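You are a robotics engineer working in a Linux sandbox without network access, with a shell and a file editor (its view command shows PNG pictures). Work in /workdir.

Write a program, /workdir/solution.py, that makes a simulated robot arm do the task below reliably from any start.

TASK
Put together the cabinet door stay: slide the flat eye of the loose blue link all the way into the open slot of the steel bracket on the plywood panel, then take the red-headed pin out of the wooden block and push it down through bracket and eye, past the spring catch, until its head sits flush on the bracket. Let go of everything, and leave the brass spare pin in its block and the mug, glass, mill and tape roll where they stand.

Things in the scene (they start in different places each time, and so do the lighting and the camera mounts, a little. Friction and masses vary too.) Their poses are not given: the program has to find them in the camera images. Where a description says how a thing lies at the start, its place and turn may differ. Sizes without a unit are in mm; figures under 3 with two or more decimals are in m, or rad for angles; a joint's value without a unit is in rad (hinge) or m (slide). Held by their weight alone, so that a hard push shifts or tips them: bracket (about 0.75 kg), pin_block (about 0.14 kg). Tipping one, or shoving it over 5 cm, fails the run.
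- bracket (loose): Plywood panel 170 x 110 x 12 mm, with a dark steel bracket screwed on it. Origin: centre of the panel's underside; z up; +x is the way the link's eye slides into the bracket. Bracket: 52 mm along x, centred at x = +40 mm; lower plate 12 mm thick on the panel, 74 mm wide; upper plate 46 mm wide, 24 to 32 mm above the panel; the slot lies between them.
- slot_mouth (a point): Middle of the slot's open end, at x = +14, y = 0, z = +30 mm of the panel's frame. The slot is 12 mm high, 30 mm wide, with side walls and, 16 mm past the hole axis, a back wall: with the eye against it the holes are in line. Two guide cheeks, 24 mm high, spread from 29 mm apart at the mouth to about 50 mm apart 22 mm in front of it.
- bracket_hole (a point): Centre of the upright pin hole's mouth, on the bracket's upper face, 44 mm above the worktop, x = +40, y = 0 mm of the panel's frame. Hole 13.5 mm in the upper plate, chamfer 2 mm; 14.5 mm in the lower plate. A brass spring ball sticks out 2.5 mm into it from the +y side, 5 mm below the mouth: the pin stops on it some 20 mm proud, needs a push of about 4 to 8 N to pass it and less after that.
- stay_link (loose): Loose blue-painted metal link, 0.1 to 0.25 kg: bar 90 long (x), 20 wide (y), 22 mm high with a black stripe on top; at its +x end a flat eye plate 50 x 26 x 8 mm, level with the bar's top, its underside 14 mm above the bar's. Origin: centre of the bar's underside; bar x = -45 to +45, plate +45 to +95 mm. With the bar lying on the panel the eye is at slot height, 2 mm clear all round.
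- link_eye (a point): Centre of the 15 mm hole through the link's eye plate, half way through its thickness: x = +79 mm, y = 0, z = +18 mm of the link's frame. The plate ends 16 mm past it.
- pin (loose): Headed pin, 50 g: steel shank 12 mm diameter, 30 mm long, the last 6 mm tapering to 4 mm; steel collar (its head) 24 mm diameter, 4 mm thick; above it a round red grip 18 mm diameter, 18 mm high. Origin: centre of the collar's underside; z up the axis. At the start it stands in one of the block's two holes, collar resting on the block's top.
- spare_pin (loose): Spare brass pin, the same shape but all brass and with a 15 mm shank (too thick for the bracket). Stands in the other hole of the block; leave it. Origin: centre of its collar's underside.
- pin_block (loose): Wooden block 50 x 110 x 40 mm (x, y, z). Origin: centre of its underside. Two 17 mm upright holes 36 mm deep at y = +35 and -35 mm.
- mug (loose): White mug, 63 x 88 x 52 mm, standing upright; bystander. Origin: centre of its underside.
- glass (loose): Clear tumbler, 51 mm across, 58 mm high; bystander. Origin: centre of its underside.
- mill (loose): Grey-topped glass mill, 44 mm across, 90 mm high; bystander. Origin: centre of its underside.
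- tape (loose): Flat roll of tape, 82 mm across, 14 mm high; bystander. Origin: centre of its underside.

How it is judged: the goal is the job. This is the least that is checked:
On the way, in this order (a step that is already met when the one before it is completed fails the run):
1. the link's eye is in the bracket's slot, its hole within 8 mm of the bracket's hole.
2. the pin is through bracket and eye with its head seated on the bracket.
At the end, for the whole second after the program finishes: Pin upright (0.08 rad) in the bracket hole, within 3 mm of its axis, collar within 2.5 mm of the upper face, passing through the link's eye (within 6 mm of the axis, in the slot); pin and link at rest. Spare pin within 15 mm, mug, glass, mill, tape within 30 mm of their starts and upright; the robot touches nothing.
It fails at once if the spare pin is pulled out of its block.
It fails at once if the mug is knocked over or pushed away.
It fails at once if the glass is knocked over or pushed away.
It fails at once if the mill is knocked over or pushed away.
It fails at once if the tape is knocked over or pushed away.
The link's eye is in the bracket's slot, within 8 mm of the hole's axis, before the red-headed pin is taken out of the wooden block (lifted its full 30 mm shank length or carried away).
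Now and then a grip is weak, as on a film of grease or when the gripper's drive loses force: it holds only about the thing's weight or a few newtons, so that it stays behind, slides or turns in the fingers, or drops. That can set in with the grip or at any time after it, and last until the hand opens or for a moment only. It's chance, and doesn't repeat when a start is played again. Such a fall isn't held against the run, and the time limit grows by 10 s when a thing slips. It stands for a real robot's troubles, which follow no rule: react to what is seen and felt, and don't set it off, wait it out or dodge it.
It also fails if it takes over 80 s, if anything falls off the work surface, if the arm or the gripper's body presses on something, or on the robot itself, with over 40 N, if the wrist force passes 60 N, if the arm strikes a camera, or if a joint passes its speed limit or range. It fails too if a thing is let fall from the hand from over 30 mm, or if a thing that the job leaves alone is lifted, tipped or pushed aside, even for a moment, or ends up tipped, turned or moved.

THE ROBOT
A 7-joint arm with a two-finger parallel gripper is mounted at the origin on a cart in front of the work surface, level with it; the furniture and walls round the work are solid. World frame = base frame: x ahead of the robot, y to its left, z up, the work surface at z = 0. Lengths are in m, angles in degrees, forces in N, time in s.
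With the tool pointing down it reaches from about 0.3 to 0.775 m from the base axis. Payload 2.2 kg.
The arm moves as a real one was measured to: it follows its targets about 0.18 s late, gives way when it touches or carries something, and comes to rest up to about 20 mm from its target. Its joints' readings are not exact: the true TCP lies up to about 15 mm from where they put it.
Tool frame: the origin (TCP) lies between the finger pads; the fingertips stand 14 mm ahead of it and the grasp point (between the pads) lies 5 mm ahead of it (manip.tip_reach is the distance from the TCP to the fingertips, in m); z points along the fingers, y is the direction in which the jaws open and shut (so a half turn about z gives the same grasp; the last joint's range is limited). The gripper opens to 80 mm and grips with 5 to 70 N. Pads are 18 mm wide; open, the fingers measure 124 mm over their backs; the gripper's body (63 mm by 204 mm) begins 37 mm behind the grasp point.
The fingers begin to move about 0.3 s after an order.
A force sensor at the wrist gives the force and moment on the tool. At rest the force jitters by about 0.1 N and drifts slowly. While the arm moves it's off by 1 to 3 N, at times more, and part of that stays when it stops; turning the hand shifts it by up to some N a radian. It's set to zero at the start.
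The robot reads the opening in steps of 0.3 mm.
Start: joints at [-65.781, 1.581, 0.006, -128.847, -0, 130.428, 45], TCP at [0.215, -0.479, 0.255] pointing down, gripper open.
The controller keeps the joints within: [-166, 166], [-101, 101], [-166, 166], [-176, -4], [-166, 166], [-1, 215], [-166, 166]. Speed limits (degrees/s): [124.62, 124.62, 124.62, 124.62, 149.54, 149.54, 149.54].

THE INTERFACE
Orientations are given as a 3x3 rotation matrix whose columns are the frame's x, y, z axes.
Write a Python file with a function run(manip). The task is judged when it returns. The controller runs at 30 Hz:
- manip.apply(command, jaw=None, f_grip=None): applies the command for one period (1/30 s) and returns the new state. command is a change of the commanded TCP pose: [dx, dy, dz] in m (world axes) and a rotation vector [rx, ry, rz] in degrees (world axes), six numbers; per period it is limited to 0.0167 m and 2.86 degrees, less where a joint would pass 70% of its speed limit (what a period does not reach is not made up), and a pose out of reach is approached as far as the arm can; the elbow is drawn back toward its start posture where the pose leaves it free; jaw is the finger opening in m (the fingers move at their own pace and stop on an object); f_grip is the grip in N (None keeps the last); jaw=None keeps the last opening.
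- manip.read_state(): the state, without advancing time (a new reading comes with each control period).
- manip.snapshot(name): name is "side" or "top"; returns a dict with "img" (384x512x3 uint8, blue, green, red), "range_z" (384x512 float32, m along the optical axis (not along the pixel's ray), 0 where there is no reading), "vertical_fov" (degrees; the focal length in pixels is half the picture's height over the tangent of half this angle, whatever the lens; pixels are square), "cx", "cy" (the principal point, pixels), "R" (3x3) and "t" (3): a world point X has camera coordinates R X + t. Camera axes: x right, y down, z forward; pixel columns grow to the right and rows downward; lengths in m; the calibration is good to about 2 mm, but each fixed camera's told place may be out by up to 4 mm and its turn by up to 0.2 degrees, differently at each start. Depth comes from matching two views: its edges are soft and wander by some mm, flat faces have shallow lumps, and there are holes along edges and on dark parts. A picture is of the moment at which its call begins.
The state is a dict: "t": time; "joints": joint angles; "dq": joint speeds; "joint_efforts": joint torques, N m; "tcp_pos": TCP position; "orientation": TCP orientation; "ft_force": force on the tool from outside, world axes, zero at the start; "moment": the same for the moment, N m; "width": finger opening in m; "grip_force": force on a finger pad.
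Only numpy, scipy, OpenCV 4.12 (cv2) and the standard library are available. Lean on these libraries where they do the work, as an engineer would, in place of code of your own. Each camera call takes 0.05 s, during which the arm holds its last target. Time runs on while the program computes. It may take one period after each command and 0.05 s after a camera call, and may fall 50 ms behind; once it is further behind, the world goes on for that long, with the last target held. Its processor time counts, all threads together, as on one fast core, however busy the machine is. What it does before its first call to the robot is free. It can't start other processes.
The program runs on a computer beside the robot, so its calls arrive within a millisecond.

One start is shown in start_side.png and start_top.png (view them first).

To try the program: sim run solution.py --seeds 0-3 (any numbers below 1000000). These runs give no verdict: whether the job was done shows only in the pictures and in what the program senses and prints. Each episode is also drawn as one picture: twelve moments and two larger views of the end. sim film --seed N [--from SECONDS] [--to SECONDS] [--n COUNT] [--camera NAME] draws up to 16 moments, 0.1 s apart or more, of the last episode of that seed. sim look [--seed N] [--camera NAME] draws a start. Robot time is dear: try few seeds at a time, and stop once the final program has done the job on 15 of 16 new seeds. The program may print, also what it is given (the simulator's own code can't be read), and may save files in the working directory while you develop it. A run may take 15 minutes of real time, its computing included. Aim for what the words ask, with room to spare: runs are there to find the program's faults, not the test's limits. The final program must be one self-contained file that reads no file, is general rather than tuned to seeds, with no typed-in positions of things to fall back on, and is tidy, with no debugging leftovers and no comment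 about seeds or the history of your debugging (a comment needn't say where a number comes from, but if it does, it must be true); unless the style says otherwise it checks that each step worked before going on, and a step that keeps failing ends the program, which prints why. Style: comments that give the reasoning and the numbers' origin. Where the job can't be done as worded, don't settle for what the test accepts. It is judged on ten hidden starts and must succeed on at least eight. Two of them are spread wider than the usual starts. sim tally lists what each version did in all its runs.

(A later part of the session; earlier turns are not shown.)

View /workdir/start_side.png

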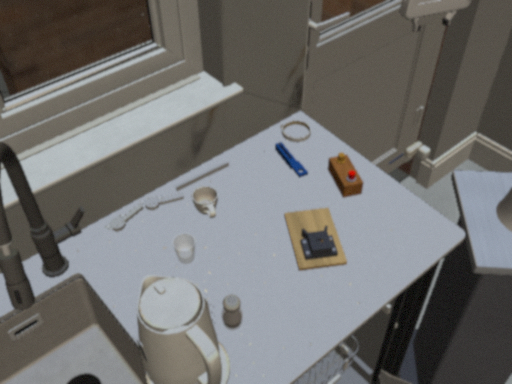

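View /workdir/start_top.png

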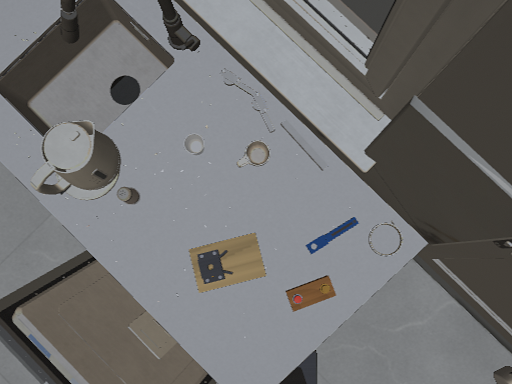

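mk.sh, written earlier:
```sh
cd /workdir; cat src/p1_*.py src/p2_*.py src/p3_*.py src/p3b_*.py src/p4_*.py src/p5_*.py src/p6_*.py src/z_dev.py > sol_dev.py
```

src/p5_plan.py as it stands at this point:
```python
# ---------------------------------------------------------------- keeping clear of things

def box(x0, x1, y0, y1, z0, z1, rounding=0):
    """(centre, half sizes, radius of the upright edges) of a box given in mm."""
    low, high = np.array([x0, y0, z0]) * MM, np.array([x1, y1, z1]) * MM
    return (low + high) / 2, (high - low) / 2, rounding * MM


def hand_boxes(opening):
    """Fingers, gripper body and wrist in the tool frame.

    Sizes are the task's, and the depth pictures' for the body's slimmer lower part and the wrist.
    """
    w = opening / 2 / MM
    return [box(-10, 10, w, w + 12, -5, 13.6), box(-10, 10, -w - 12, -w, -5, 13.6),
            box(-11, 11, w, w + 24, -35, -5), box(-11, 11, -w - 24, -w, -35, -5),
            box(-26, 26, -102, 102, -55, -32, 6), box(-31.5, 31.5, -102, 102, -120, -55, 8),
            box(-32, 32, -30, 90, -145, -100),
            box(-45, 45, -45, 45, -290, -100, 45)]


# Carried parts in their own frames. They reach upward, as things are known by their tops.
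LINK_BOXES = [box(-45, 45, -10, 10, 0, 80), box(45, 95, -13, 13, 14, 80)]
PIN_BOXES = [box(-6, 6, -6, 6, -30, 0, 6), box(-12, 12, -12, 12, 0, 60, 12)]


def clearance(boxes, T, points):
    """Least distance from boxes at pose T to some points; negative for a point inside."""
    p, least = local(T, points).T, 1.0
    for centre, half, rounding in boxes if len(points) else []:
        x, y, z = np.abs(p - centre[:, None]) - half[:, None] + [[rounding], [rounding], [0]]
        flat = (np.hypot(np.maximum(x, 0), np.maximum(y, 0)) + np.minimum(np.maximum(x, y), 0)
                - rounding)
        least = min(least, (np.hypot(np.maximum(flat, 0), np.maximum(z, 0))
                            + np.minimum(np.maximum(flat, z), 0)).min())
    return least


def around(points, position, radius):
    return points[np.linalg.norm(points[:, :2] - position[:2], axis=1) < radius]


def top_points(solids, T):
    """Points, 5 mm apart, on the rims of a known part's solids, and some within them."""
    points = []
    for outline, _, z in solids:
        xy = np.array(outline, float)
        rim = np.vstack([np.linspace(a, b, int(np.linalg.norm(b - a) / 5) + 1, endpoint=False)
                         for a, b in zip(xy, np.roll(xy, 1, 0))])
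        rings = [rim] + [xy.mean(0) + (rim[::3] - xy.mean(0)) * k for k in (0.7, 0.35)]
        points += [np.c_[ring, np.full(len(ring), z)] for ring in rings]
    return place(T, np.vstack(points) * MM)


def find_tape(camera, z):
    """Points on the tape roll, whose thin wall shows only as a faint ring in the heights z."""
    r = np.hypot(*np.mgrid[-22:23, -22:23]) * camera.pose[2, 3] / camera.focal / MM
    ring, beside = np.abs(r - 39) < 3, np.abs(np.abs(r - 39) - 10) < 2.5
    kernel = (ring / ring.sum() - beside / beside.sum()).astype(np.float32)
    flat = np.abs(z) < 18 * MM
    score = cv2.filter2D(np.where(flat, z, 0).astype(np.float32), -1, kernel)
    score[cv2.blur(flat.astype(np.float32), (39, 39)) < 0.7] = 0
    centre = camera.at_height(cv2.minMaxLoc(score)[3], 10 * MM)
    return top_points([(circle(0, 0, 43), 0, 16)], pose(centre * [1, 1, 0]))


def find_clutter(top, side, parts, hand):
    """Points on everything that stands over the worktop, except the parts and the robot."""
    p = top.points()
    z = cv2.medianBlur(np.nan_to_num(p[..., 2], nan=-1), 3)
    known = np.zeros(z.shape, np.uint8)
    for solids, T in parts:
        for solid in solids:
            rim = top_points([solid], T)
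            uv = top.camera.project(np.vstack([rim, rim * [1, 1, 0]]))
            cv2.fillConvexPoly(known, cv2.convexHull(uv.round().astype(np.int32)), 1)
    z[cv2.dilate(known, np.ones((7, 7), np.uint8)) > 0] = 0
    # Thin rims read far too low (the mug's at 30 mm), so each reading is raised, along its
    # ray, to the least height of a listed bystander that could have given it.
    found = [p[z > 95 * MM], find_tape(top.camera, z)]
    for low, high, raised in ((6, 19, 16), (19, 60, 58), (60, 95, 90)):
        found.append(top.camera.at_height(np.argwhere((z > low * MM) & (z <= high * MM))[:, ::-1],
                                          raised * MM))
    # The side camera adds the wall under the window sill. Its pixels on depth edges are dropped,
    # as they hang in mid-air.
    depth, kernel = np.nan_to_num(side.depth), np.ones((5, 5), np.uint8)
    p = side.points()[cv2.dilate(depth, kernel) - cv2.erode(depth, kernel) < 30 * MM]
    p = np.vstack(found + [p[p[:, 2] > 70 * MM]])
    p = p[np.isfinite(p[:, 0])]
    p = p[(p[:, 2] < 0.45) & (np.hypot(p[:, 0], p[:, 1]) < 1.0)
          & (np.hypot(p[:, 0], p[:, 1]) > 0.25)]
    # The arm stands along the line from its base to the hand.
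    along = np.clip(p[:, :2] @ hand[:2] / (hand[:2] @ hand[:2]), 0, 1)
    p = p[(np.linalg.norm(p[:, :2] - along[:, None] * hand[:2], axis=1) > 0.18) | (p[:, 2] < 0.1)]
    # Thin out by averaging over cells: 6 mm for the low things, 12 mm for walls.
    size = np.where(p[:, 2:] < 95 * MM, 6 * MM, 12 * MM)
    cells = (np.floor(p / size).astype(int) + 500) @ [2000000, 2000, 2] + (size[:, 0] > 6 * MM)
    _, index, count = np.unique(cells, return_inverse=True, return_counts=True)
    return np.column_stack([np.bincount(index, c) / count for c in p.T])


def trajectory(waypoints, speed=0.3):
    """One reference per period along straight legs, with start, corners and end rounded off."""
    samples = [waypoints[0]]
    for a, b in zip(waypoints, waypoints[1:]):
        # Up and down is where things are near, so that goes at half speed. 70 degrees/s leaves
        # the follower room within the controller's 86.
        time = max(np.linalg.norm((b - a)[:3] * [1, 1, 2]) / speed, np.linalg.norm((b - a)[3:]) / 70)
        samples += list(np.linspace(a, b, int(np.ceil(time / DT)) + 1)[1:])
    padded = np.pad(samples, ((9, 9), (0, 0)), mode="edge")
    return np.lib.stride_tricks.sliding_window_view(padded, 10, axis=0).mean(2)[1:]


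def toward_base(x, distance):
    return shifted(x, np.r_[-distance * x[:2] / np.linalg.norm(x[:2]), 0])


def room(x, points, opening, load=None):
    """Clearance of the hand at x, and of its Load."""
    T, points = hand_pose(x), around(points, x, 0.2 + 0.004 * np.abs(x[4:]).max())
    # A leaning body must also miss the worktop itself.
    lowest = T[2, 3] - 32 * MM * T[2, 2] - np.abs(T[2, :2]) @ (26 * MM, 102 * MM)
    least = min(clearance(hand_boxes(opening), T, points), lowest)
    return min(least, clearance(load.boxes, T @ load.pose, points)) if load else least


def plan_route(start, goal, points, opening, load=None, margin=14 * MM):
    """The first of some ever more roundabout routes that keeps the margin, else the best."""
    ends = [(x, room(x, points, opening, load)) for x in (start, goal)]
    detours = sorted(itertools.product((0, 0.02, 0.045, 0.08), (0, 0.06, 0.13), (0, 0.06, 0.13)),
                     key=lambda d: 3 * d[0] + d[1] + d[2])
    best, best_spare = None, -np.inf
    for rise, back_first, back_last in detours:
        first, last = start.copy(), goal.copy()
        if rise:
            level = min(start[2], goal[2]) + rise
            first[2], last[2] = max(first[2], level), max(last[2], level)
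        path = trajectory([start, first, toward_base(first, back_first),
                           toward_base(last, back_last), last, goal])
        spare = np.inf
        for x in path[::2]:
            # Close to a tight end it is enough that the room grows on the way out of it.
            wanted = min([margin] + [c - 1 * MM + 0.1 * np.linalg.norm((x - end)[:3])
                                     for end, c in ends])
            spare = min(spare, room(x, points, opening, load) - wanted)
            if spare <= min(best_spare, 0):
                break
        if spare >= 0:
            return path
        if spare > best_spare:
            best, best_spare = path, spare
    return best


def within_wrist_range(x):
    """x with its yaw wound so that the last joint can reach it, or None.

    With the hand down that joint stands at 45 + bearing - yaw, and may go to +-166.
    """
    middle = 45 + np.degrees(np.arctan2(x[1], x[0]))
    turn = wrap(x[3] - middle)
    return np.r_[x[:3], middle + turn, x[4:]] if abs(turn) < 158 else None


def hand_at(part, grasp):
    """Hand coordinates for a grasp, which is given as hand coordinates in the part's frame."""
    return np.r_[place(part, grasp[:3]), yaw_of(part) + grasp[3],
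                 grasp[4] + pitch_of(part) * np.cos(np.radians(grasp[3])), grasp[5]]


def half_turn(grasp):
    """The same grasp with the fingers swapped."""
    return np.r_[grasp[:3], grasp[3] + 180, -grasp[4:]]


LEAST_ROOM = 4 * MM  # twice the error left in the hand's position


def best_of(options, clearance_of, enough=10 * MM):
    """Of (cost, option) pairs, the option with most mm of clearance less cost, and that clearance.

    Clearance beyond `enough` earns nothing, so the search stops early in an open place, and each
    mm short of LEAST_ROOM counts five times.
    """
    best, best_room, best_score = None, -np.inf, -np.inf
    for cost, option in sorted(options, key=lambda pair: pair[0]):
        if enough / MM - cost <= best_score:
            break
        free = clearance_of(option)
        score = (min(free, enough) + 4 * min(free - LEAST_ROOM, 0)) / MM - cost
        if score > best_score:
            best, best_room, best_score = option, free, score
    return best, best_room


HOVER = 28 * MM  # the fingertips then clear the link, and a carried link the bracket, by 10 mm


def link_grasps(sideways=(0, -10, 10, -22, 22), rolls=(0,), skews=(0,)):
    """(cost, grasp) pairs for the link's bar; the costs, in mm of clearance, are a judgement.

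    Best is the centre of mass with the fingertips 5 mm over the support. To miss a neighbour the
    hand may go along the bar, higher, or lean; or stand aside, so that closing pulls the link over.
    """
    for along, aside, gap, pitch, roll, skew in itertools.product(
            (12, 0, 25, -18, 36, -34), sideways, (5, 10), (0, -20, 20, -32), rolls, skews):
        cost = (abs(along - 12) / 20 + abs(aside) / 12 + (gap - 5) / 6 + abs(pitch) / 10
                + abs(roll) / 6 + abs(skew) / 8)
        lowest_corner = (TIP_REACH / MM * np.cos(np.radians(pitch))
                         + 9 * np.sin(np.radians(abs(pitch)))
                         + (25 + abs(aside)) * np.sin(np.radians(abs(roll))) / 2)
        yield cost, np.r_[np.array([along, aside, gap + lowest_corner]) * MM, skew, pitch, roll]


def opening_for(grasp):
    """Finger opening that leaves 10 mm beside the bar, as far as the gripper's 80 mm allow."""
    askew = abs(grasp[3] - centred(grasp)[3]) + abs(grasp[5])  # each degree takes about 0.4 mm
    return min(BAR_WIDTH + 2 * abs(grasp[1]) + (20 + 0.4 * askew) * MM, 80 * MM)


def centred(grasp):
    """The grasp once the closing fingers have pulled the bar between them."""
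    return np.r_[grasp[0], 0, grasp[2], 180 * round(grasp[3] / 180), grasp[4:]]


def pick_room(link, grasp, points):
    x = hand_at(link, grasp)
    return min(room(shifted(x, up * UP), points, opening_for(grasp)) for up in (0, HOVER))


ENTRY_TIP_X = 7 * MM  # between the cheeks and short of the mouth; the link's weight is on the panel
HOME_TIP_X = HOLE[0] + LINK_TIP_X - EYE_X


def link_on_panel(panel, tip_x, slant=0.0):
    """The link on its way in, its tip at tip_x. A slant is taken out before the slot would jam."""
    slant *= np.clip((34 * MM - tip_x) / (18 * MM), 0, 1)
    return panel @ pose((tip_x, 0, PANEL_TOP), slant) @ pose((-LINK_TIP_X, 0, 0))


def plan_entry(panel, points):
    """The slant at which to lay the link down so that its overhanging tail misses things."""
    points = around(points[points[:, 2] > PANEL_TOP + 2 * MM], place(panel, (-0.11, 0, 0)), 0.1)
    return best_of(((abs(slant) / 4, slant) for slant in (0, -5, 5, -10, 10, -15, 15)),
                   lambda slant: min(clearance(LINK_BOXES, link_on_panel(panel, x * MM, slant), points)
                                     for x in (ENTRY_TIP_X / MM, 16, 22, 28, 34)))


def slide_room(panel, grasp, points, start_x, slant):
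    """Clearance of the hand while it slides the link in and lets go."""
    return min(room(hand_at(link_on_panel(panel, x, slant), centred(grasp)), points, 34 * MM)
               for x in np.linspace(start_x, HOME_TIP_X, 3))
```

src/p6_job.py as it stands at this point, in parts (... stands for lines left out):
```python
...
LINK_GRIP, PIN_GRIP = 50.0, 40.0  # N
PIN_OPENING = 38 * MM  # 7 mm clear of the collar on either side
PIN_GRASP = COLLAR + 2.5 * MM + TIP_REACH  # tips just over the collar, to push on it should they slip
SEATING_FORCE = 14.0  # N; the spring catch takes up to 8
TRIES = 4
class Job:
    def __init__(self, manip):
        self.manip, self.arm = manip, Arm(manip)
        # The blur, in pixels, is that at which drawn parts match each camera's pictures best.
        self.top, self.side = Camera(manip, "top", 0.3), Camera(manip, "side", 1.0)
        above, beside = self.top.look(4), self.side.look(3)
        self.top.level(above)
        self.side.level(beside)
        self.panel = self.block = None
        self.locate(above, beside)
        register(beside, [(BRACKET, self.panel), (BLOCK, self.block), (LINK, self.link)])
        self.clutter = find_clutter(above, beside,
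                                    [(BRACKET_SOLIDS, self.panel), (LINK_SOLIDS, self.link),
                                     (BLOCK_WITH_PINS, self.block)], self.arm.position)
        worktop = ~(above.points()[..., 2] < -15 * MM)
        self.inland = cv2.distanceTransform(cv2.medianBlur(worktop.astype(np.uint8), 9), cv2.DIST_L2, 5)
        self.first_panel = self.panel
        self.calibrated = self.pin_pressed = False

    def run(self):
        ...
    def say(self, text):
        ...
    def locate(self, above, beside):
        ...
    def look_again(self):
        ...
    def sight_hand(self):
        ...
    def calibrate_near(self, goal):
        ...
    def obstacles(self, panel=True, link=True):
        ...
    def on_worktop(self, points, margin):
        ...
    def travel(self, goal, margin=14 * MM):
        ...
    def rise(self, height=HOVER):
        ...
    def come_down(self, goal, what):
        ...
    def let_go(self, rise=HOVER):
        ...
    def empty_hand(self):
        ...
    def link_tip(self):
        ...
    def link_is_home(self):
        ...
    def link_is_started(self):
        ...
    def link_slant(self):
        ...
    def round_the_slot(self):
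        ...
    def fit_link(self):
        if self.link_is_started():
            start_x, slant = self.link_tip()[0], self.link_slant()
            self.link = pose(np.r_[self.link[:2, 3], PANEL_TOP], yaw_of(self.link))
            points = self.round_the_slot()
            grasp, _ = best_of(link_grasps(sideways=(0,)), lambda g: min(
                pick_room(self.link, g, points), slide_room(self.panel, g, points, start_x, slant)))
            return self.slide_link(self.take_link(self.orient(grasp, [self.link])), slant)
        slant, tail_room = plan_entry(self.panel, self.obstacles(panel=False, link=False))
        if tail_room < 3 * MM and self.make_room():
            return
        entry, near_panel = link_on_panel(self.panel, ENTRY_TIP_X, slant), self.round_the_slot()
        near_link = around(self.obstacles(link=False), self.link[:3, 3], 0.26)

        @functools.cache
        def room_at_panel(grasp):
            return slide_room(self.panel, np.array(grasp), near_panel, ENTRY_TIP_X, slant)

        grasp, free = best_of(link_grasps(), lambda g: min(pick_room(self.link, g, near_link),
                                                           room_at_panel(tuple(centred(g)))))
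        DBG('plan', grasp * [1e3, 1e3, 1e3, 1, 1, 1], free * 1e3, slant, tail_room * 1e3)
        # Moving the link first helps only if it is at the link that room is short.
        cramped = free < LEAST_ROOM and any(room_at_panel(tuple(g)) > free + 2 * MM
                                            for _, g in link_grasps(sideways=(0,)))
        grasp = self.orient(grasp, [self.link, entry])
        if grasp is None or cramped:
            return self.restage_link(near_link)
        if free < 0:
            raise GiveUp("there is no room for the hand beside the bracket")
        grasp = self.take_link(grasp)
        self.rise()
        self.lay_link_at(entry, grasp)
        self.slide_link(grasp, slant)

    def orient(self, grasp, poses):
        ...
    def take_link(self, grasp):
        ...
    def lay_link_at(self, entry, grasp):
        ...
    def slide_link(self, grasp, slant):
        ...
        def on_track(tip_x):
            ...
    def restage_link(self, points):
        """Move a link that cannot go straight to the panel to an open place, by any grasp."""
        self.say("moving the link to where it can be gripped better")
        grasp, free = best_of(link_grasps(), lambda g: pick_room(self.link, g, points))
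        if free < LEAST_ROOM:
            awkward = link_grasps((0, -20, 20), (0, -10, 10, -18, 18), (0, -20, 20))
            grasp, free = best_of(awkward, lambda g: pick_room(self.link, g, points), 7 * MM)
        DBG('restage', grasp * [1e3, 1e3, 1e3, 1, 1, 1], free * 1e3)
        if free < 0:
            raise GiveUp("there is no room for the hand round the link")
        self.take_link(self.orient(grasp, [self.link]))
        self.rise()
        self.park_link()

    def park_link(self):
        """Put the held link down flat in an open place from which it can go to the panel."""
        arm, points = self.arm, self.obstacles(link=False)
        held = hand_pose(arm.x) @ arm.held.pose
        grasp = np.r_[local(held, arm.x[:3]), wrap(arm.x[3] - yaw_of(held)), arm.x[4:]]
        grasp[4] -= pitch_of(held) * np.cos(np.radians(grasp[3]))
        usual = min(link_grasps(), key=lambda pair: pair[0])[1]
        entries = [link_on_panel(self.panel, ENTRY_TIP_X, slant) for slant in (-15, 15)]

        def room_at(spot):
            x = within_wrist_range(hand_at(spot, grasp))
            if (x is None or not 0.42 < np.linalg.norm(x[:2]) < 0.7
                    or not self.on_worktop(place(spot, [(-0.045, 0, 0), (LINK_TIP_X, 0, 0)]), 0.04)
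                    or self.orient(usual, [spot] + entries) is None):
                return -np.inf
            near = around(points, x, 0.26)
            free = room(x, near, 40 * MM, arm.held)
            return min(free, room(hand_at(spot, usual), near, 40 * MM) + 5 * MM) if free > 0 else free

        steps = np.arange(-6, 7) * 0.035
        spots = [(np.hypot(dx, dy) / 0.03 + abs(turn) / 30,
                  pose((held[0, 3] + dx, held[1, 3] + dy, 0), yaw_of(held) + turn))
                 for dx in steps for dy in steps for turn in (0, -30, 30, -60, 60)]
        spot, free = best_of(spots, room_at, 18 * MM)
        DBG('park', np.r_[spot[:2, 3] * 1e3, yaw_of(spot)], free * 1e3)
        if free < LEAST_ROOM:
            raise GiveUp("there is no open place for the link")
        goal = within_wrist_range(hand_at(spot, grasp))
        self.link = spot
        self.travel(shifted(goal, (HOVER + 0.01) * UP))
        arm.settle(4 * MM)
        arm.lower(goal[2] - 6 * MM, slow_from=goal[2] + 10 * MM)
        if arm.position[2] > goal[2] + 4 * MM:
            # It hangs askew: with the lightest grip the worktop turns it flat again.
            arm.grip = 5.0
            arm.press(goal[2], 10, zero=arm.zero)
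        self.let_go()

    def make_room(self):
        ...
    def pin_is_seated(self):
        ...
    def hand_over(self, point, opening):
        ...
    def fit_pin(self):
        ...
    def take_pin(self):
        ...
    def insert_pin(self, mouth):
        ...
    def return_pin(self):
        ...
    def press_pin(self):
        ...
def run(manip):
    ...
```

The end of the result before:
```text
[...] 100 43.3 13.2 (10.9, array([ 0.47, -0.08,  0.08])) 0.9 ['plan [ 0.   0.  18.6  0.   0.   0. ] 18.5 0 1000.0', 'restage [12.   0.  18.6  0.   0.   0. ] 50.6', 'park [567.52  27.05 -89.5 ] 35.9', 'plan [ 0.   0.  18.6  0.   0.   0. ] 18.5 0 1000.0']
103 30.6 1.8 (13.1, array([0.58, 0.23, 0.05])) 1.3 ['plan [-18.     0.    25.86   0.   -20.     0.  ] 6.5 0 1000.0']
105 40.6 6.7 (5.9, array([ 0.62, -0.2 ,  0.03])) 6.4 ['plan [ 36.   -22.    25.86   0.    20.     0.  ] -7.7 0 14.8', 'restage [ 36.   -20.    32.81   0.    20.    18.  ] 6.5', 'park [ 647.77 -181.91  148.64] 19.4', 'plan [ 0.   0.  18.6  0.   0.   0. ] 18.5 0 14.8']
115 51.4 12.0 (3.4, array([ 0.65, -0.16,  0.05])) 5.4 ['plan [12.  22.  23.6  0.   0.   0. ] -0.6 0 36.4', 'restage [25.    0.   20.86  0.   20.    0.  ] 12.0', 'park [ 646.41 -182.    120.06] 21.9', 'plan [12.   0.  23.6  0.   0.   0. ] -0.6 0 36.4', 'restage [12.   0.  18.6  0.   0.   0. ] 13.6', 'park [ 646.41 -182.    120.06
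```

```bash
cd /workdir; python3 - <<'E'
s=open('src/p5_plan.py').read()
a=s.index("    return [box(-10, 10, w,");b=s.index("# Carried parts")
s=s[:a]+'''    # The boxes overlap, so that a point deep inside the hand is deep inside one of them.
    return [box(-10, 10, w, w + 12, -60, 13.6), box(-10, 10, -w - 12, -w, -60, 13.6),
            box(-11, 11, w, w + 24, -60, -5), box(-11, 11, -w - 24, -w, -60, -5),
            box(-26, 26, -102, 102, -120, -32, 6), box(-31.5, 31.5, -102, 102, -120, -55, 8),
            box(-32, 32, -30, 90, -145, -60), box(-45, 45, -45, 45, -290, -100, 45)]


'''+s[b:]
s=s.replace('''    x = hand_at(link, grasp)
    return min(room(shifted(x, up * UP), points, opening_for(grasp)) for up in (0, HOVER))
''','''    """Clearance of the hand as it comes down on the link, and of the link if that gets pulled."""
    x = hand_at(link, grasp)
    free = min(room(shifted(x, up * UP), points, opening_for(grasp)) for up in (0, HOVER))
    if free > 0 and np.any(grasp != centred(grasp)):
        pulled = hand_pose(x) @ np.linalg.inv(hand_pose(centred(grasp)))
        free = min(free, clearance(LINK_BOXES, pulled, around(points, x, 0.15)))
    return free
''')
s=s.replace('''    return min(room(hand_at(link_on_panel(panel, x, slant), centred(grasp)), points, 34 * MM)
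               for x in np.linspace(start_x, HOME_TIP_X, 3))
''','''    xs = [hand_at(link_on_panel(panel, x, slant), centred(grasp))
          for x in np.linspace(start_x, HOME_TIP_X, 3)]
    return min(room(x, points, 34 * MM) for x in xs + [shifted(x, HOVER * UP) for x in xs[::2]])
''')
open('src/p5_plan.py','w').write(s)
s=open('src/p6_job.py').read()
s=s.replace('''        grasp, free = best_of(link_grasps(), lambda g: min(pick_room(self.link, g, near_link),
                                                           room_at_panel(tuple(centred(g)))))
''','''        def room_throughout(grasp):
            free = room_at_panel(tuple(centred(grasp)))
            return min(free, pick_room(self.link, grasp, near_link)) if free > 0 else free

        grasp, free = best_of(link_grasps(), room_throughout)
''')
open('src/p6_job.py','w').write(s)
E
sh mk.sh;  OMP_NUM_THREADS=1 python3 t11.py | cut -c1-290
```

```text
0.03556418418884277 6153
time [ 0.   31.25 41.1  51.4 ] cpu [0.1  0.7  1.22 6.8 ]
0 42.1 14.5 (7.0, array([ 0.66, -0.09,  0.05])) 1.1 ['plan [  0.  -22.   18.6   0.    0.    0. ] 14.8 0 1000.0', 'restage [ 12.  -22.   18.6   0.    0.    0. ] 14.8', 'park [ 665.17  -81.01 -169.71] 34.3', 'plan [ 0.   0.  18.6  0.   0.   0. ] 18.5 0 1000.0']
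7 46.2 13.5 (42.8, array([0.6 , 0.33, 0.06])) 1.2 ['plan [-34.    0.   26.3   0.  -32.    0. ] 8.9 0 1000.0', 'restage [ 36.  -10.   18.6   0.    0.    0. ] 15.1', 'park [ 617.76   34.78 -167.58] 36.4', 'plan [ 0.   0.  18.6  0.   0.   0. ] 18.5 0 1000.0']
10 39.6 8.1 (5.2, array([ 0.58, -0.23,  0.03])) 1.5 ['plan [  0.   -22.    25.86   0.    20.     0.  ] 3.5 0 1000.0', 'restage [36.   0.  18.6  0.   0.   0. ] 8.1', 'park [ 613.07 -197.45  170.66] 22.7', 'plan [  0.  -10.   18.6   0.    0.    0. ] 14.3 0 1000.0']
16 41.1 9.6 (21.1, array([0.63, 0.09, 0.04])) 1.0 ['plan [12.    0.   25.86  0.   20.    0.  ] 1.1 0 74.2', 'restage [25.   0.  18.6  0.   0.   0. ] 10.6', 'park [ 535.96 -117.39 -114.55] 18.5', 'plan [ 0.   0.  23.6  0.   0.   0. ] 9.6 0 74.2']
17 41.1 10.9 (6.2, array([ 0.53, -0.02,  0.02])) 1.0 ['plan [12.   22.   20.86  0.   20.    0.  ] 1.5 0 1000.0', 'restage [36.   0.  18.6  0.   0.   0. ] 10.6', 'park [533.55   7.33  19.67] 25.1', 'plan [ 0.   0.  18.6  0.   0.   0. ] 11.8 0 1000.0']
34 42.1 9.3 (5.4, array([ 0.52, -0.06,  0.03])) 1.2 ['plan [-34.    0.   18.6   0.    0.    0. ] 3.1 0 11.8', 'restage [36.    0.   20.86  0.   20.    0.  ] 9.7', 'park [518.36 -59.53 -31.07] 18.6', 'plan [ 0.   0.  18.6  0.   0.   0. ] 11.3 0 11.8']
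36 38.5 7.3 (14.1, array([ 0.57, -0.22,  0.02])) 0.9 ["0.0 s: pushing the panel 8 mm on to make room for the link's tail", 'plan [ 0.   0.  18.6  0.   0.   0. ] 16.5 -15 8.6']
48 29.6 3.1 (6.9, array([ 0.64, -0.12,  0.08])) 1.4 ['plan [12.   22.   25.86  0.   20.    0.  ] 6.1 15 15.3']
50 40.0 9.6 (20.6, array([0.63, 0.09, 0.04])) 1.1 ['plan [12.    0.   25.86  0.   20.    0.  ] 1.2 0 26.0', 'restage [36.  22.  18.6  0.   0.   0. ] 9.8', 'park [621.41 -19.75 167.68] 34.3', 'plan [ 0.   0.  23.6  0.   0.   0. ] 9.6 0 26.0']
52 42.8 10.7 (21.1, array([0.55, 0.1 , 0.06])) 1.0 ['plan [  0.  -10.   18.6   0.    0.    0. ] 14.5 0 10.7', 'restage [25.   0.  18.6  0.   0.   0. ] 12.8', 'park [654.42 -69.43 176.25] 31.9', 'plan [ 0.   0.  18.6  0.   0.   0. ] 16.5 0 10.7']
56 41.1 9.6 (21.5, array([0.69, 0.06, 0.04])) 2.0 ['plan [12.   10.   25.86  0.   20.    0.  ] 2.9 0 52.7', 'restage [36.  22.  18.6  0.   0.   0. ] 10.6', 'park [679.59 -90.33  91.15] 31.7', 'plan [ 0.   0.  23.6  0.   0.   0. ] 9.6 0 52.7']
70 40.7 1.3 (23.0, array([0.59, 0.24, 0.05])) 1.2 ['plan [  0.     0.    20.86   0.   -20.     0.  ] -2.8 0 1000.0', 'restage [12.   0.  18.6  0.   0.   0. ] 10.6', 'park [528.52 -56.5   51.4 ] 21.6', 'plan [-18.     0.    25.86   0.   -20.     0.  ] 4.8 0 1000.0']
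73 41.0 7.2 (5.2, array([ 0.63, -0.17,  0.03])) 6.1 ['plan [ 12.    0.   21.3   0.  -32.    0. ] -0.3 5 15.3', 'restage [-34.   -20.    25.55 -20.     0.    18.  ] 7.6', 'park [ 565.76 -194.14 -138.53] 22.2', 'plan [ 0.   0.  23.6  0.   0.   0. ] 9.6 5 15.3']
76 42.4 6.7 (5.2, array([ 0.51, -0.09,  0.03])) 1.6 ['plan [-18.     0.    25.86   0.    20.     0.  ] 0.9 0 1000.0', 'restage [ 12.     0.    25.77   0.     0.   -10.  ] 6.8', 'park [580.06 -82.43 -72.02] 25.9', 'plan [ 0.   0.  18.6  0.   0.   0. ] 16.6 0 1000.0']
82 0.0 1000.0 None 0.1 ['plan [-34.    0.   26.3   0.  -32.    0. ] -1.3 0 39.3', 'GIVEUP there is no room for the hand beside the bracket']
84 42.1 -3.5 (24.1, array([0.65, 0.25, 0.04])) 2.1 ['plan [-18.   10.   26.3   0.  -32.    0. ] 2.4 0 78.0', 'restage [36.    0.   25.86  0.   20.    0.  ] 5.7', 'park [668.28  39.39 136.83] 18.2', 'plan [ 12.     0.    20.86   0.   -20.     0.  ] 4.4 0 78.0']
93 41.2 7.3 (5.8, array([ 0.57, -0.23,  0.03])) 2.2 ['plan [-34.  -22.   26.3   0.  -32.    0. ] 0.6 0 1000.0', 'restage [ 12.   -20.    25.55   0.     0.    18.  ] 7.7', 'park [ 574.84 -189.28 -125.98] 18.2', 'plan [ 0.   0.  18.6  0.   0.   0. ] 15.2 0 1000.0']
96 42.1 9.4 (6.5, array([0.71, 0.01, 0.03])) 1.9 ['plan [-34.     0.    20.86   0.    20.     0.  ] -0.6 0 63.4', 'restage [ 12.     0.    25.77   0.     0.   -10.  ] 9.1', 'park [679.47   4.96 167.92] 27.2', 'plan [ 0.   0.  23.6  0.   0.   0. ] 9.6 0 63.4']
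97 40.3 11.3 (20.0, array([0.59, 0.18, 0.03])) 1.7 ['plan [-34.   22.   18.6   0.    0.    0. ] 3.0 0 1000.0', 'restage [-34.    22.    20.86   0.   -20.     0.  ] 11.3', 'park [588.59 -74.64 103.22] 37.3', 'plan [ 0.   0.  18.6  0.   0.   0. ] 11.0 0 1000.0']
100 43.3 13.2 (10.9, array([ 0.47, -0.08,  0.08])) 1.1 ['plan [ 0.   0.  18.6  0.   0.   0. ] 18.5 0 1000.0', 'restage [12.   0.  18.6  0.   0.   0. ] 50.6', 'park [567.52  27.05 -89.5 ] 35.9', 'plan [ 0.   0.  18.6  0.   0.   0. ] 18.5 0 1000.0']
103 30.6 1.8 (13.1, array([0.58, 0.23, 0.05])) 1.2 ['plan [-18.     0.    25.86   0.   -20.     0.  ] 6.5 0 1000.0']
105 40.6 6.7 (5.9, array([ 0.62, -0.2 ,  0.03])) 6.8 ['plan [-18.     0.    25.86   0.   -20.     0.  ] -0.1 0 14.8', 'restage [ 36.   -20.    32.81   0.    20.    18.  ] 6.5', 'park [ 647.77 -181.91  148.64] 19.4', 'plan [ 0.   0.  18.6  0.   0.   0. ] 18.5 0 14.8']
115 51.4 12.0 (3.4, array([ 0.65, -0.16,  0.05])) 3.9 ['plan [  0.    0.   21.3   0.  -32.    0. ] -0.1 0 36.4', 'restage [25.    0.   20.86  0.   20.    0.  ] 12.0', 'park [ 646.41 -182.    120.06] 21.9', 'plan [  0.    0.   21.3   0.  -32.    0. ] -0.1 0 36.4', 'restage [12.   0.  18.6
```

```bash
cd /workdir; python3 - <<'E'
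s=open('src/p5_plan.py').read()
s=s.replace("def link_grasps(sideways=(0, -10, 10, -22, 22), rolls=(0,), skews=(0,)):","def link_grasps(sideways=(0, -10, 10, -22, 22), pitches=(0, -10, -20, 20, -32), rolls=(0,),\n                skews=(0,)):")
s=s.replace("(12, 0, 25, -18, 36, -34), sideways, (5, 10), (0, -20, 20, -32), rolls","(12, 0, 25, -18, 36, -36), sideways, (5, 10), pitches, rolls")
s=s.replace('''    free = min(room(shifted(x, up * UP), points, opening_for(grasp)) for up in (0, HOVER))
    if free > 0 and''','''    free = room(x, points, opening_for(grasp))
    if free > 0:
        free = min(free, room(shifted(x, HOVER * UP), points, opening_for(grasp)))
    if free > 0 and''')
s=s.replace("np.linspace(start_x, HOME_TIP_X, 3)","np.linspace(start_x, HOME_TIP_X + 3 * MM, 3)")
open('src/p5_plan.py','w').write(s)
s=open('src/p6_job.py').read()
s=s.replace("link_grasps((0, -20, 20), (0, -10, 10, -18, 18), (0, -20, 20))","link_grasps((0, -20, 20), (0, -20, 20), (0, -10, 10, -18, 18), (0, -20, 20))")
a=s.index("        # Moving the link first helps");b=s.index("        grasp = self.orient(grasp, [self.link, entry])")
s=s[:a]+'''        # Moving the link first helps only if it is at the link that room is short.
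        self.slide_grasp, free_at_panel = best_of(link_grasps((0,)), lambda g: room_at_panel(tuple(g)))
        if free_at_panel < 0:
            raise GiveUp("there is no room for the hand beside the bracket")
        cramped = free < min(LEAST_ROOM, free_at_panel - 1 * MM) or free < 0
'''+s[b:]
s=s.replace('''        if free < 0:
            raise GiveUp("there is no room for the hand beside the bracket")
        grasp = self.take_link(grasp)''','''        grasp = self.take_link(grasp)''')
s=s.replace("        usual = min(link_grasps(), key=lambda pair: pair[0])[1]\n","")
s=s.replace("self.orient(usual, [spot]","self.orient(self.slide_grasp, [spot]").replace("room(hand_at(spot, usual), near, 40 * MM) + 5 * MM","pick_room(spot, self.slide_grasp, near) + 5 * MM")
s=s.replace('''            grasp, _ = best_of(link_grasps(sideways=(0,)), lambda g: min(''','''            self.slide_grasp, _ = best_of(link_grasps((0,)), lambda g: min(''').replace('''            return self.slide_link(self.take_link(self.orient(grasp, [self.link])), slant)''','''            return self.slide_link(self.take_link(self.orient(self.slide_grasp, [self.link])), slant)''')
s=s.replace("        self.calibrated = self.pin_pressed = False\n","        self.calibrated = self.pin_pressed = False\n        self.slide_grasp = None\n")
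s=s.replace("near_link = around(self.obstacles(link=False), self.link[:3, 3], 0.26)","near_link = around(self.obstacles(link=False), self.link[:3, 3], 0.22)")
open('src/p6_job.py','w').write(s)
E
sh mk.sh;  OMP_NUM_THREADS=1 python3 t11.py | cut -c1-250 | awk '$3<5 || $1=="time" || $1==115|| $1==82|| $1==105|| $1==73'; sim run sol_dev.py --seeds 0-2
```

```text
0.05388593673706055 6153
time [ 0.  31.2 41.1 46.2] cpu [0.2 0.7 1.3 3.6]
14 31.0 4.6 (10.2, array([0.7 , 0.15, 0.03])) 1.0 ['plan [ 0.   0.  18.6  0.   0.   0. ] 4.6 0 26.4']
34 31.6 4.6 (11.8, array([0.51, 0.12, 0.03])) 0.9 ['plan [-36.    0.   18.6   0.    0.    0. ] 4.4 0 11.8']
73 41.1 7.9 (5.2, array([ 0.63, -0.17,  0.03])) 3.4 ['plan [ 12.     0.    20.86   0.   -20.     0.  ] -0.3 5 15.3', 'restage [-36.   -20.    25.55 -20.     0.    18.  ] 8.3', 'park [ 565.22 -193.71 -138.53] 24.1', 'plan [ 0.   0.  23.6  0.   0.   0.
82 0.0 1000.0 None 0.2 ['plan [-36.    0.   26.3   0.  -32.    0. ] -2.9 0 39.3', 'GIVEUP there is no room for the hand beside the bracket']
105 40.6 6.7 (5.9, array([ 0.62, -0.2 ,  0.03])) 3.6 ['plan [-18.     0.    25.86   0.   -20.     0.  ] -0.1 0 14.8', 'restage [ 36.   -20.    32.81   0.    20.    18.  ] 6.5', 'park [ 647.77 -181.91  148.64] 19.4', 'plan [ 0.   0.  18.6  0.   0.   0
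115 40.8 9.6 (20.4, array([0.67, 0.15, 0.04])) 1.5 ['plan [-18.    0.   23.6   0.    0.    0. ] -0.2 0 36.4', 'restage [25.    0.   20.86  0.   20.    0.  ] 12.0', 'park [ 611.41 -147.    120.06] 20.9', 'plan [-36.    0.   23.6   0.    0.    0. ] 9.6
seed 0: ran (64.85 s, 1.12 s of it while the program computed)
  peaks (forces smoothed over 0.04 s; joint_speed as a share of its limit): {'wrist_N': 14.65, 'joint_speed': 0.52}
  printed:
    0.60 link back 0.4 0.3 139.3
    0.60 link misfit 14.1 6.1
    0.66 located [526.9 184.8  62. ] [ 440.2 -103.8  176.6] [ 679.   -98.3 -139.7] tip [-266.8 -232.     0. ] block [-367.1  -73.7   -4. ]
      0.0 s: sliding the link in
    0.88 plan [  0.  -22.   18.6   0.    0.    0. ] 12.6 0 1000.0
      0.0 s: moving the link to where it can be gripped better
    0.94 restage [ 12.  -22.   18.6   0.    0.    0. ] 15.1
    3.94 sight [ 3.1 -0.6 -7.1] [-1.2 -2.3 -4.8] [-0.8] [-5.   3.3 -8.9  0.7  1.6 -0. ]
    5.47 sight [ 0.6 -0.3  1.6] [-5.5  3.2 -9.   0.7  1.6 -0.2]
    8.18 closed 19.8 49.9
    8.78 park [ 664.9  -81.4 -169.7] 25.4
    14.90 link back 0.2 -0.8 140.0
    14.90 link misfit 14.2 5.9
    14.90 located [526.9 184.8  62. ] [ 440.2 -103.8  176.6] [ 665.9  -81.  -169.7] tip [-228.3 -172.8    0. ] block [-367.1  -73.6   -4. ]
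     14.6 s: sliding the link in
    14.90 plan [ 0.   0.  18.6  0.   0.   0. ] 15.5 0 1000.0
    18.38 sight [0.3 0.1 1. ] [-5.2  3.7 -8.2  0.8  1.6 -0.2]
    20.35 closed 19.8 49.9
    23.55 sight [0.2 2.2 0.7] [-1.1 -1.4  1.5] [1.4] [-4.7  0.7 -6.8 -0.   1.5 -0.2]
    23.55 eye blue 0.9 11.7
    23.55 inhand [-2.8  3.5  0. ]
    25.25 laid True [-2.  -0.3  7.6]
     25.9 s: the link did not come to lie on the panel
    25.85 park [556.   37.8  62. ] 22.9
    29.18 pressed [555.1  37.1  20. ] [-2.2 -1.1  8.8]
    32.62 link back -1.5 0.8 139.0
    32.62 link misfit 5.4 18.5
    32.62 located [527.  184.9  62.1] [ 440.2 -103.8  176.6] [557.5  38.8  62.7] tip [-20.  -94.3   0. ] block [-367.4  -72.9   -4. ]
     32.3 s: sliding the link in
    32.62 plan [ 0.   0.  18.6  0.   0.   0. ] 15.5 0 1000.0
    35.16 sight [-0.7 -0.1  1. ] [-0.3 -0.6  0.3] [-1.] [-4.8  2.4 -7.2  0.3  1.5 -0.1]
    37.19 closed 19.8 50.0
    39.29 sight [-0.4 -0.   1.8] [-0.9 -1.2  0.2] [0.4] [-4.6  1.6 -6.3  0.   1.4 -0. ]
    39.29 eye blue 1.0 8.1
    39.29 inhand [3.5 1.6 0. ]
    41.96 laid True [-2.2 -0.7  0.3]
    42.02  slide [ 5.7  0.8 12. ] [-0.4  0.1  1.5]
    42.29  slide [10.9 -1.4 15.1] [-0.1 -0.5  0.1]
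    42.56  slide [16.2  0.5 13.9] [-2.2 -0.   0.3]
    42.83  slide [23.4  0.4 13.5] [-0.3 -0.3 -0.1]
    42.94 panel moved [-0.3 -0.1  0. ]
    43.14  slide [30.5 -0.3 12.8] [-0.1 -0.   0.1]
    43.41  slide [35.8  0.2 13.5] [-0.2 -0.1 -0.1]
    43.67  slide [43.1  0.1 12.3] [-0.2 -0.4  0.1]
    43.94  slide [49.1  0.3 12.7] [-0.4 -0.3  0. ]
    44.21  slide [55.7  0.2 12.2] [ 0.1 -0.1  0.2]
    44.48  slide [58.6  0.  11.9] [-3.   0.6  0.7]
    44.58 slid [60.2  0.  12. ] [-3.  -0.2  0.3]
    48.17 link back 12.7 0.8 99.7
    48.17 link misfit 6.8 9.7
    48.17 located [529.3 189.1  62.8] [ 440.2 -103.8  176.6] [512.5 152.9  63. ] tip [55.1 -1.2 12. ] block [-373.   -69.2   -4. ]
     47.8 s: seating the pin
    49.65 sight [-0.8 -0.9 -0.1] [-1.9 -2.   1. ] [0.4] [-3.7  4.8 -7.2  0.8  1.2 -0.1]
    52.58 closed 17.1 40.0 [0.  0.1 0.8]
    55.92 sight [0.  0.3 1.8] [0.8 0.4 1.5] [-1.5] [-3.3  1.2 -7.5 -0.   1.4  0. ]
    55.92 pin offset [-0.7  3.4]
    59.65 pressed [547.9 224.8  60.3] [-1.1 -1.1 15.1]
    59.65 proud [ 0.3 -0.  -4.6]
    63.42 link back 12.6 -0.0 99.7
    63.42 link misfit 6.8 9.4
    63.42 located [529.4 189.4  62.9] [ 440.9 -103.7  177.4] [512.4 152.9  63. ] tip [54.7 -1.3 12. ] bracket [-0.3 -1.1  1.4]
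     63.1 s: done: the link is home and the pin is seated
    END 63.5 rec 3
seed 1: ran (36.38 s, 1.38 s of it while the program computed)
  peaks (forces smoothed over 0.04 s; joint_speed as a share of its limit): {'wrist_N': 16.86, 'joint_speed': 0.45}
  printed:
    0.54 link back -0.6 -2.9 138.2
    0.54 link misfit 6.0 15.9
    0.54 located [660.2 205.4 115.8] [ 535.7 -220.3 -170.3] [ 696.9 -108.8   92.7] tip [-211.5   66.3    0. ] block [-335.6  287.7   -4. ]
      0.0 s: sliding the link in
    0.97 plan [ 0.   0.  25.9  0.  20.   0. ] 10.3 15 4.5
    3.94 sight [-2.4  0.5 -8.7] [0.8 0.3 0.5] [-1.1] [-7.4  2.6 -8.5  0.4  1.   0.1]
    5.67 sight [0.5 2.  1.1] [-0.5 -1.2 -0.5] [-2.1] [-7.3  1.5 -8.2 -0.   1.1  0.1]
    7.54 closed 19.5 49.9
    11.16 sight [ 0.8  1.7 -0. ] [] [] [-6.6  0.4 -8.6 -0.5  1.   0. ]
    11.16 eye blue 1.0 8.2
    11.16 inhand [ 1.5 -1.2  0. ]
    12.93 laid True [-1.5 -0.3  0. ]
    13.16  slide [ 8.3 -0.2 12.4] [-0.3 -0.1  0.3]
    13.43  slide [16.7 -1.4 12.4] [-0.2  1.1  0.5]
    13.69  slide [19.1 -1.6 11.9] [-1.5  1.   1.9]
    13.94 panel moved [-1.3 -0.2  0. ]
    14.01  slide [29.5 -1.4 12.3] [-0.8  1.   2. ]
    14.28  slide [35.4 -1.9 12.2] [-0.7 -0.   2. ]
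    14.54  slide [40.8 -1.7 12.2] [-0.5  0.1  1.8]
    14.81  slide [47.2 -1.4 12.2] [-1.  -0.1  2.2]
    15.07  slide [53.6 -0.9 12.2] [-1.   0.1  2.7]
    15.34  slide [58.7 -0.8 12.2] [-2.5 -0.2  2.4]
    15.47 slid [59.7 -0.7 12.2] [-3.4 -0.2  3. ]
    19.39 link back 11.1 -1.7 99.8
    19.39 link misfit 8.1 10.9
    19.44 located [657.6 208.4 115.6] [ 535.7 -220.3 -170.3] [674.3 172.  115.1] tip [55.  -0.2 12. ] block [-340.3  285.7   -4. ]
     19.0 s: seating the pin
    21.21 sight [-0.3 -1.  -1.9] [-0.2  0.   2.5] [-0.8] [-8.2  3.1 -7.6  0.4  1.1 -0.1]
    23.98 closed 17.1 40.0 [ 0.1 -0.1  0.8]
    27.41 sight [ 0.1 -0.6 -1.1] [-0.6 -1.2  0.5] [-0.3] [-7.6 -0.6 -9.4 -0.4  1.2  0.1]
    27.41 pin offset [0.2 4. ]
    31.04 pressed [640.7 244.8  64.4] [-3.9 -1.4 16.7]
    31.04 proud [ 0.4  0.4 -0.5]
    34.98 link back 10.1 -1.8 99.9
    34.98 link misfit 7.7 10.4
    34.98 located [657.1 208.3 116.2] [ 536.5 -220.6 -171.3] [673.9 171.7 115.2] tip [54.7 -0.6 12. ] bracket [-0.6 -0.3 -0.2]
     34.7 s: done: the link is home and the pin is seated
    END 35.0 rec 1
seed 2: ran (47.0 s, 1.08 s of it while the program computed)
  peaks (forces smoothed over 0.04 s; joint_speed as a share of its limit): {'wrist_N': 15.82, 'joint_speed': 0.43}
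  printed:
    0.59 link back -0.1 1.0 138.4
    0.59 link misfit 5.2 16.9
    0.64 located [451.9 205.7  66.4] [451.5 -99.  172.9] [636.1 -52.7 105.8] tip [ -89.7 -211.9    0. ] block [-353.  -131.3   -4. ]
      0.0 s: sliding the link in
    0.95 plan [-36.   22.   18.6   0.    0.    0. ] 11.1 0 1000.0
    4.28 sight [ 0.9 -1.1 -7.2] [-3.  -3.9 -1.5] [1.2] [-5.6  3.9 -8.4  0.9  1.3 -0. ]
    5.62 sight [ 0.4 -0.4  1.5] [-0.7 -0.9 -0.4] [-0.6] [-6.5  4.  -8.7  0.9  1.4 -0.1]
    8.18 closed 22.0 46.3
    10.58 sight [-0.2  1.7  1.2] [-0.4 -0.8  1.4] [-0.8] [-7.  -0.5 -5.9 -0.1  1.4 -0.1]
    10.58 eye blue 0.0 9.5
    10.58 inhand [inf inf inf]
     10.6 s: the link has moved in the fingers
    10.63 park [486.7  55.   66.4] 24.2
    16.74 link back -0.1 2.1 139.2
    16.74 link misfit 5.4 17.7
    16.74 located [451.9 205.7  66.4] [451.5 -99.  172.9] [498.7  52.7  49.4] tip [ -30.7 -131.8    0. ] block [-353.  -131.3   -4. ]
     16.4 s: sliding the link in
    16.74 plan [ 0.   0.  18.6  0.   0.   0. ] 15.5 0 1000.0
    18.98 sight [-0.5  0.2  1.9] [ 0.5 -0.2  0.5] [-1.1] [-7.2  1.2 -6.2  0.2  1.3  0. ]
    21.44 closed 19.8 50.0
    23.27 sight [-0.3  0.6 -0.4] [ 0.  -0.5  0.4] [-0.8] [-7.  -0.1 -5.6 -0.1  1.3  0.1]
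    23.27 eye blue 1.0 5.5
    23.27 inhand [3.2 1.1 0. ]
    24.94 laid True [-0.6 -0.4 -0.2]
    25.21  slide [ 9.8 -1.  13.5] [-0.2 -0.3 -0.3]
    25.48  slide [16.6 -0.2 13.4] [-0.7  0.2 -0.3]
    25.74  slide [23.2  0.8 12.8] [-0.4  0.   0.2]
    25.89 panel moved [-0.  -0.5  0. ]
    26.06  slide [30.7  0.2 12.7] [ 0.  -0.1  0.2]
    26.32  slide [35.7  0.  13. ] [-0.3 -0.1 -0.4]
    26.59  slide [42.9  0.6 12.2] [-0.4 -0.  -0. ]
    26.86  slide [49.3  0.4 12.1] [-0.6  0.   0.9]
    27.12  slide [55.9  0.2 12.2] [-0.3 -0.  -0. ]
    27.39  slide [58.4  0.3 11.8] [-3.1  0.4  1. ]
    27.39 slid [58.4  0.3 11.8] [-3.1  0.4  1. ]
    30.94 link back 12.2 -1.0 98.4
    30.94 link misfit 8.5 9.8
    30.94 located [453.  207.9  66.6] [451.5 -99.  172.9] [438.  171.3  66.9] tip [55.5 -0.3 12. ] block [-355.8 -130.4   -4. ]
     30.6 s: seating the pin
    32.46 sight [-0.5 -1.4  0.2] [-1.5 -1.6 -0.5] [-0.1] [-6.4  3.2 -7.   0.7  1.2  0.1]
    35.02 closed 17.1 40.0 [ 0.5 -0.1  0.8]
    38.36 sight [0.4 0.  1.8] [ 0.1 -0.2  0.5] [-0.2] [-6.4 -0.4 -6.9 -0.1  1.4  0.1]
    38.36 pin offset [-0.4  3.8]
    41.83 pressed [469.4 244.1  65.2] [-2.9 -2.1 15.4]
    41.83 proud [ 0.6 -0.4  0.4]
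    45.54 link back 13.4 -1.3 98.3
    45.54 link misfit 8.6 10.1
    45.61 located [453.  208.1  66.7] [452.1 -99.  173.6] [438.  171.2  67. ] tip [55.3 -0.3 12. ] bracket [ 0.1 -1.5  0.6]
     45.2 s: done: the link is home and the pin is seated
    END 45.6 rec 2
seed 0 drawn, picture: /workdir/pics/film_6_0.png
seed 1 drawn, picture: /workdir/pics/film_6_1.png
seed 2 drawn, picture: /workdir/pics/film_6_2.png
3 run
```

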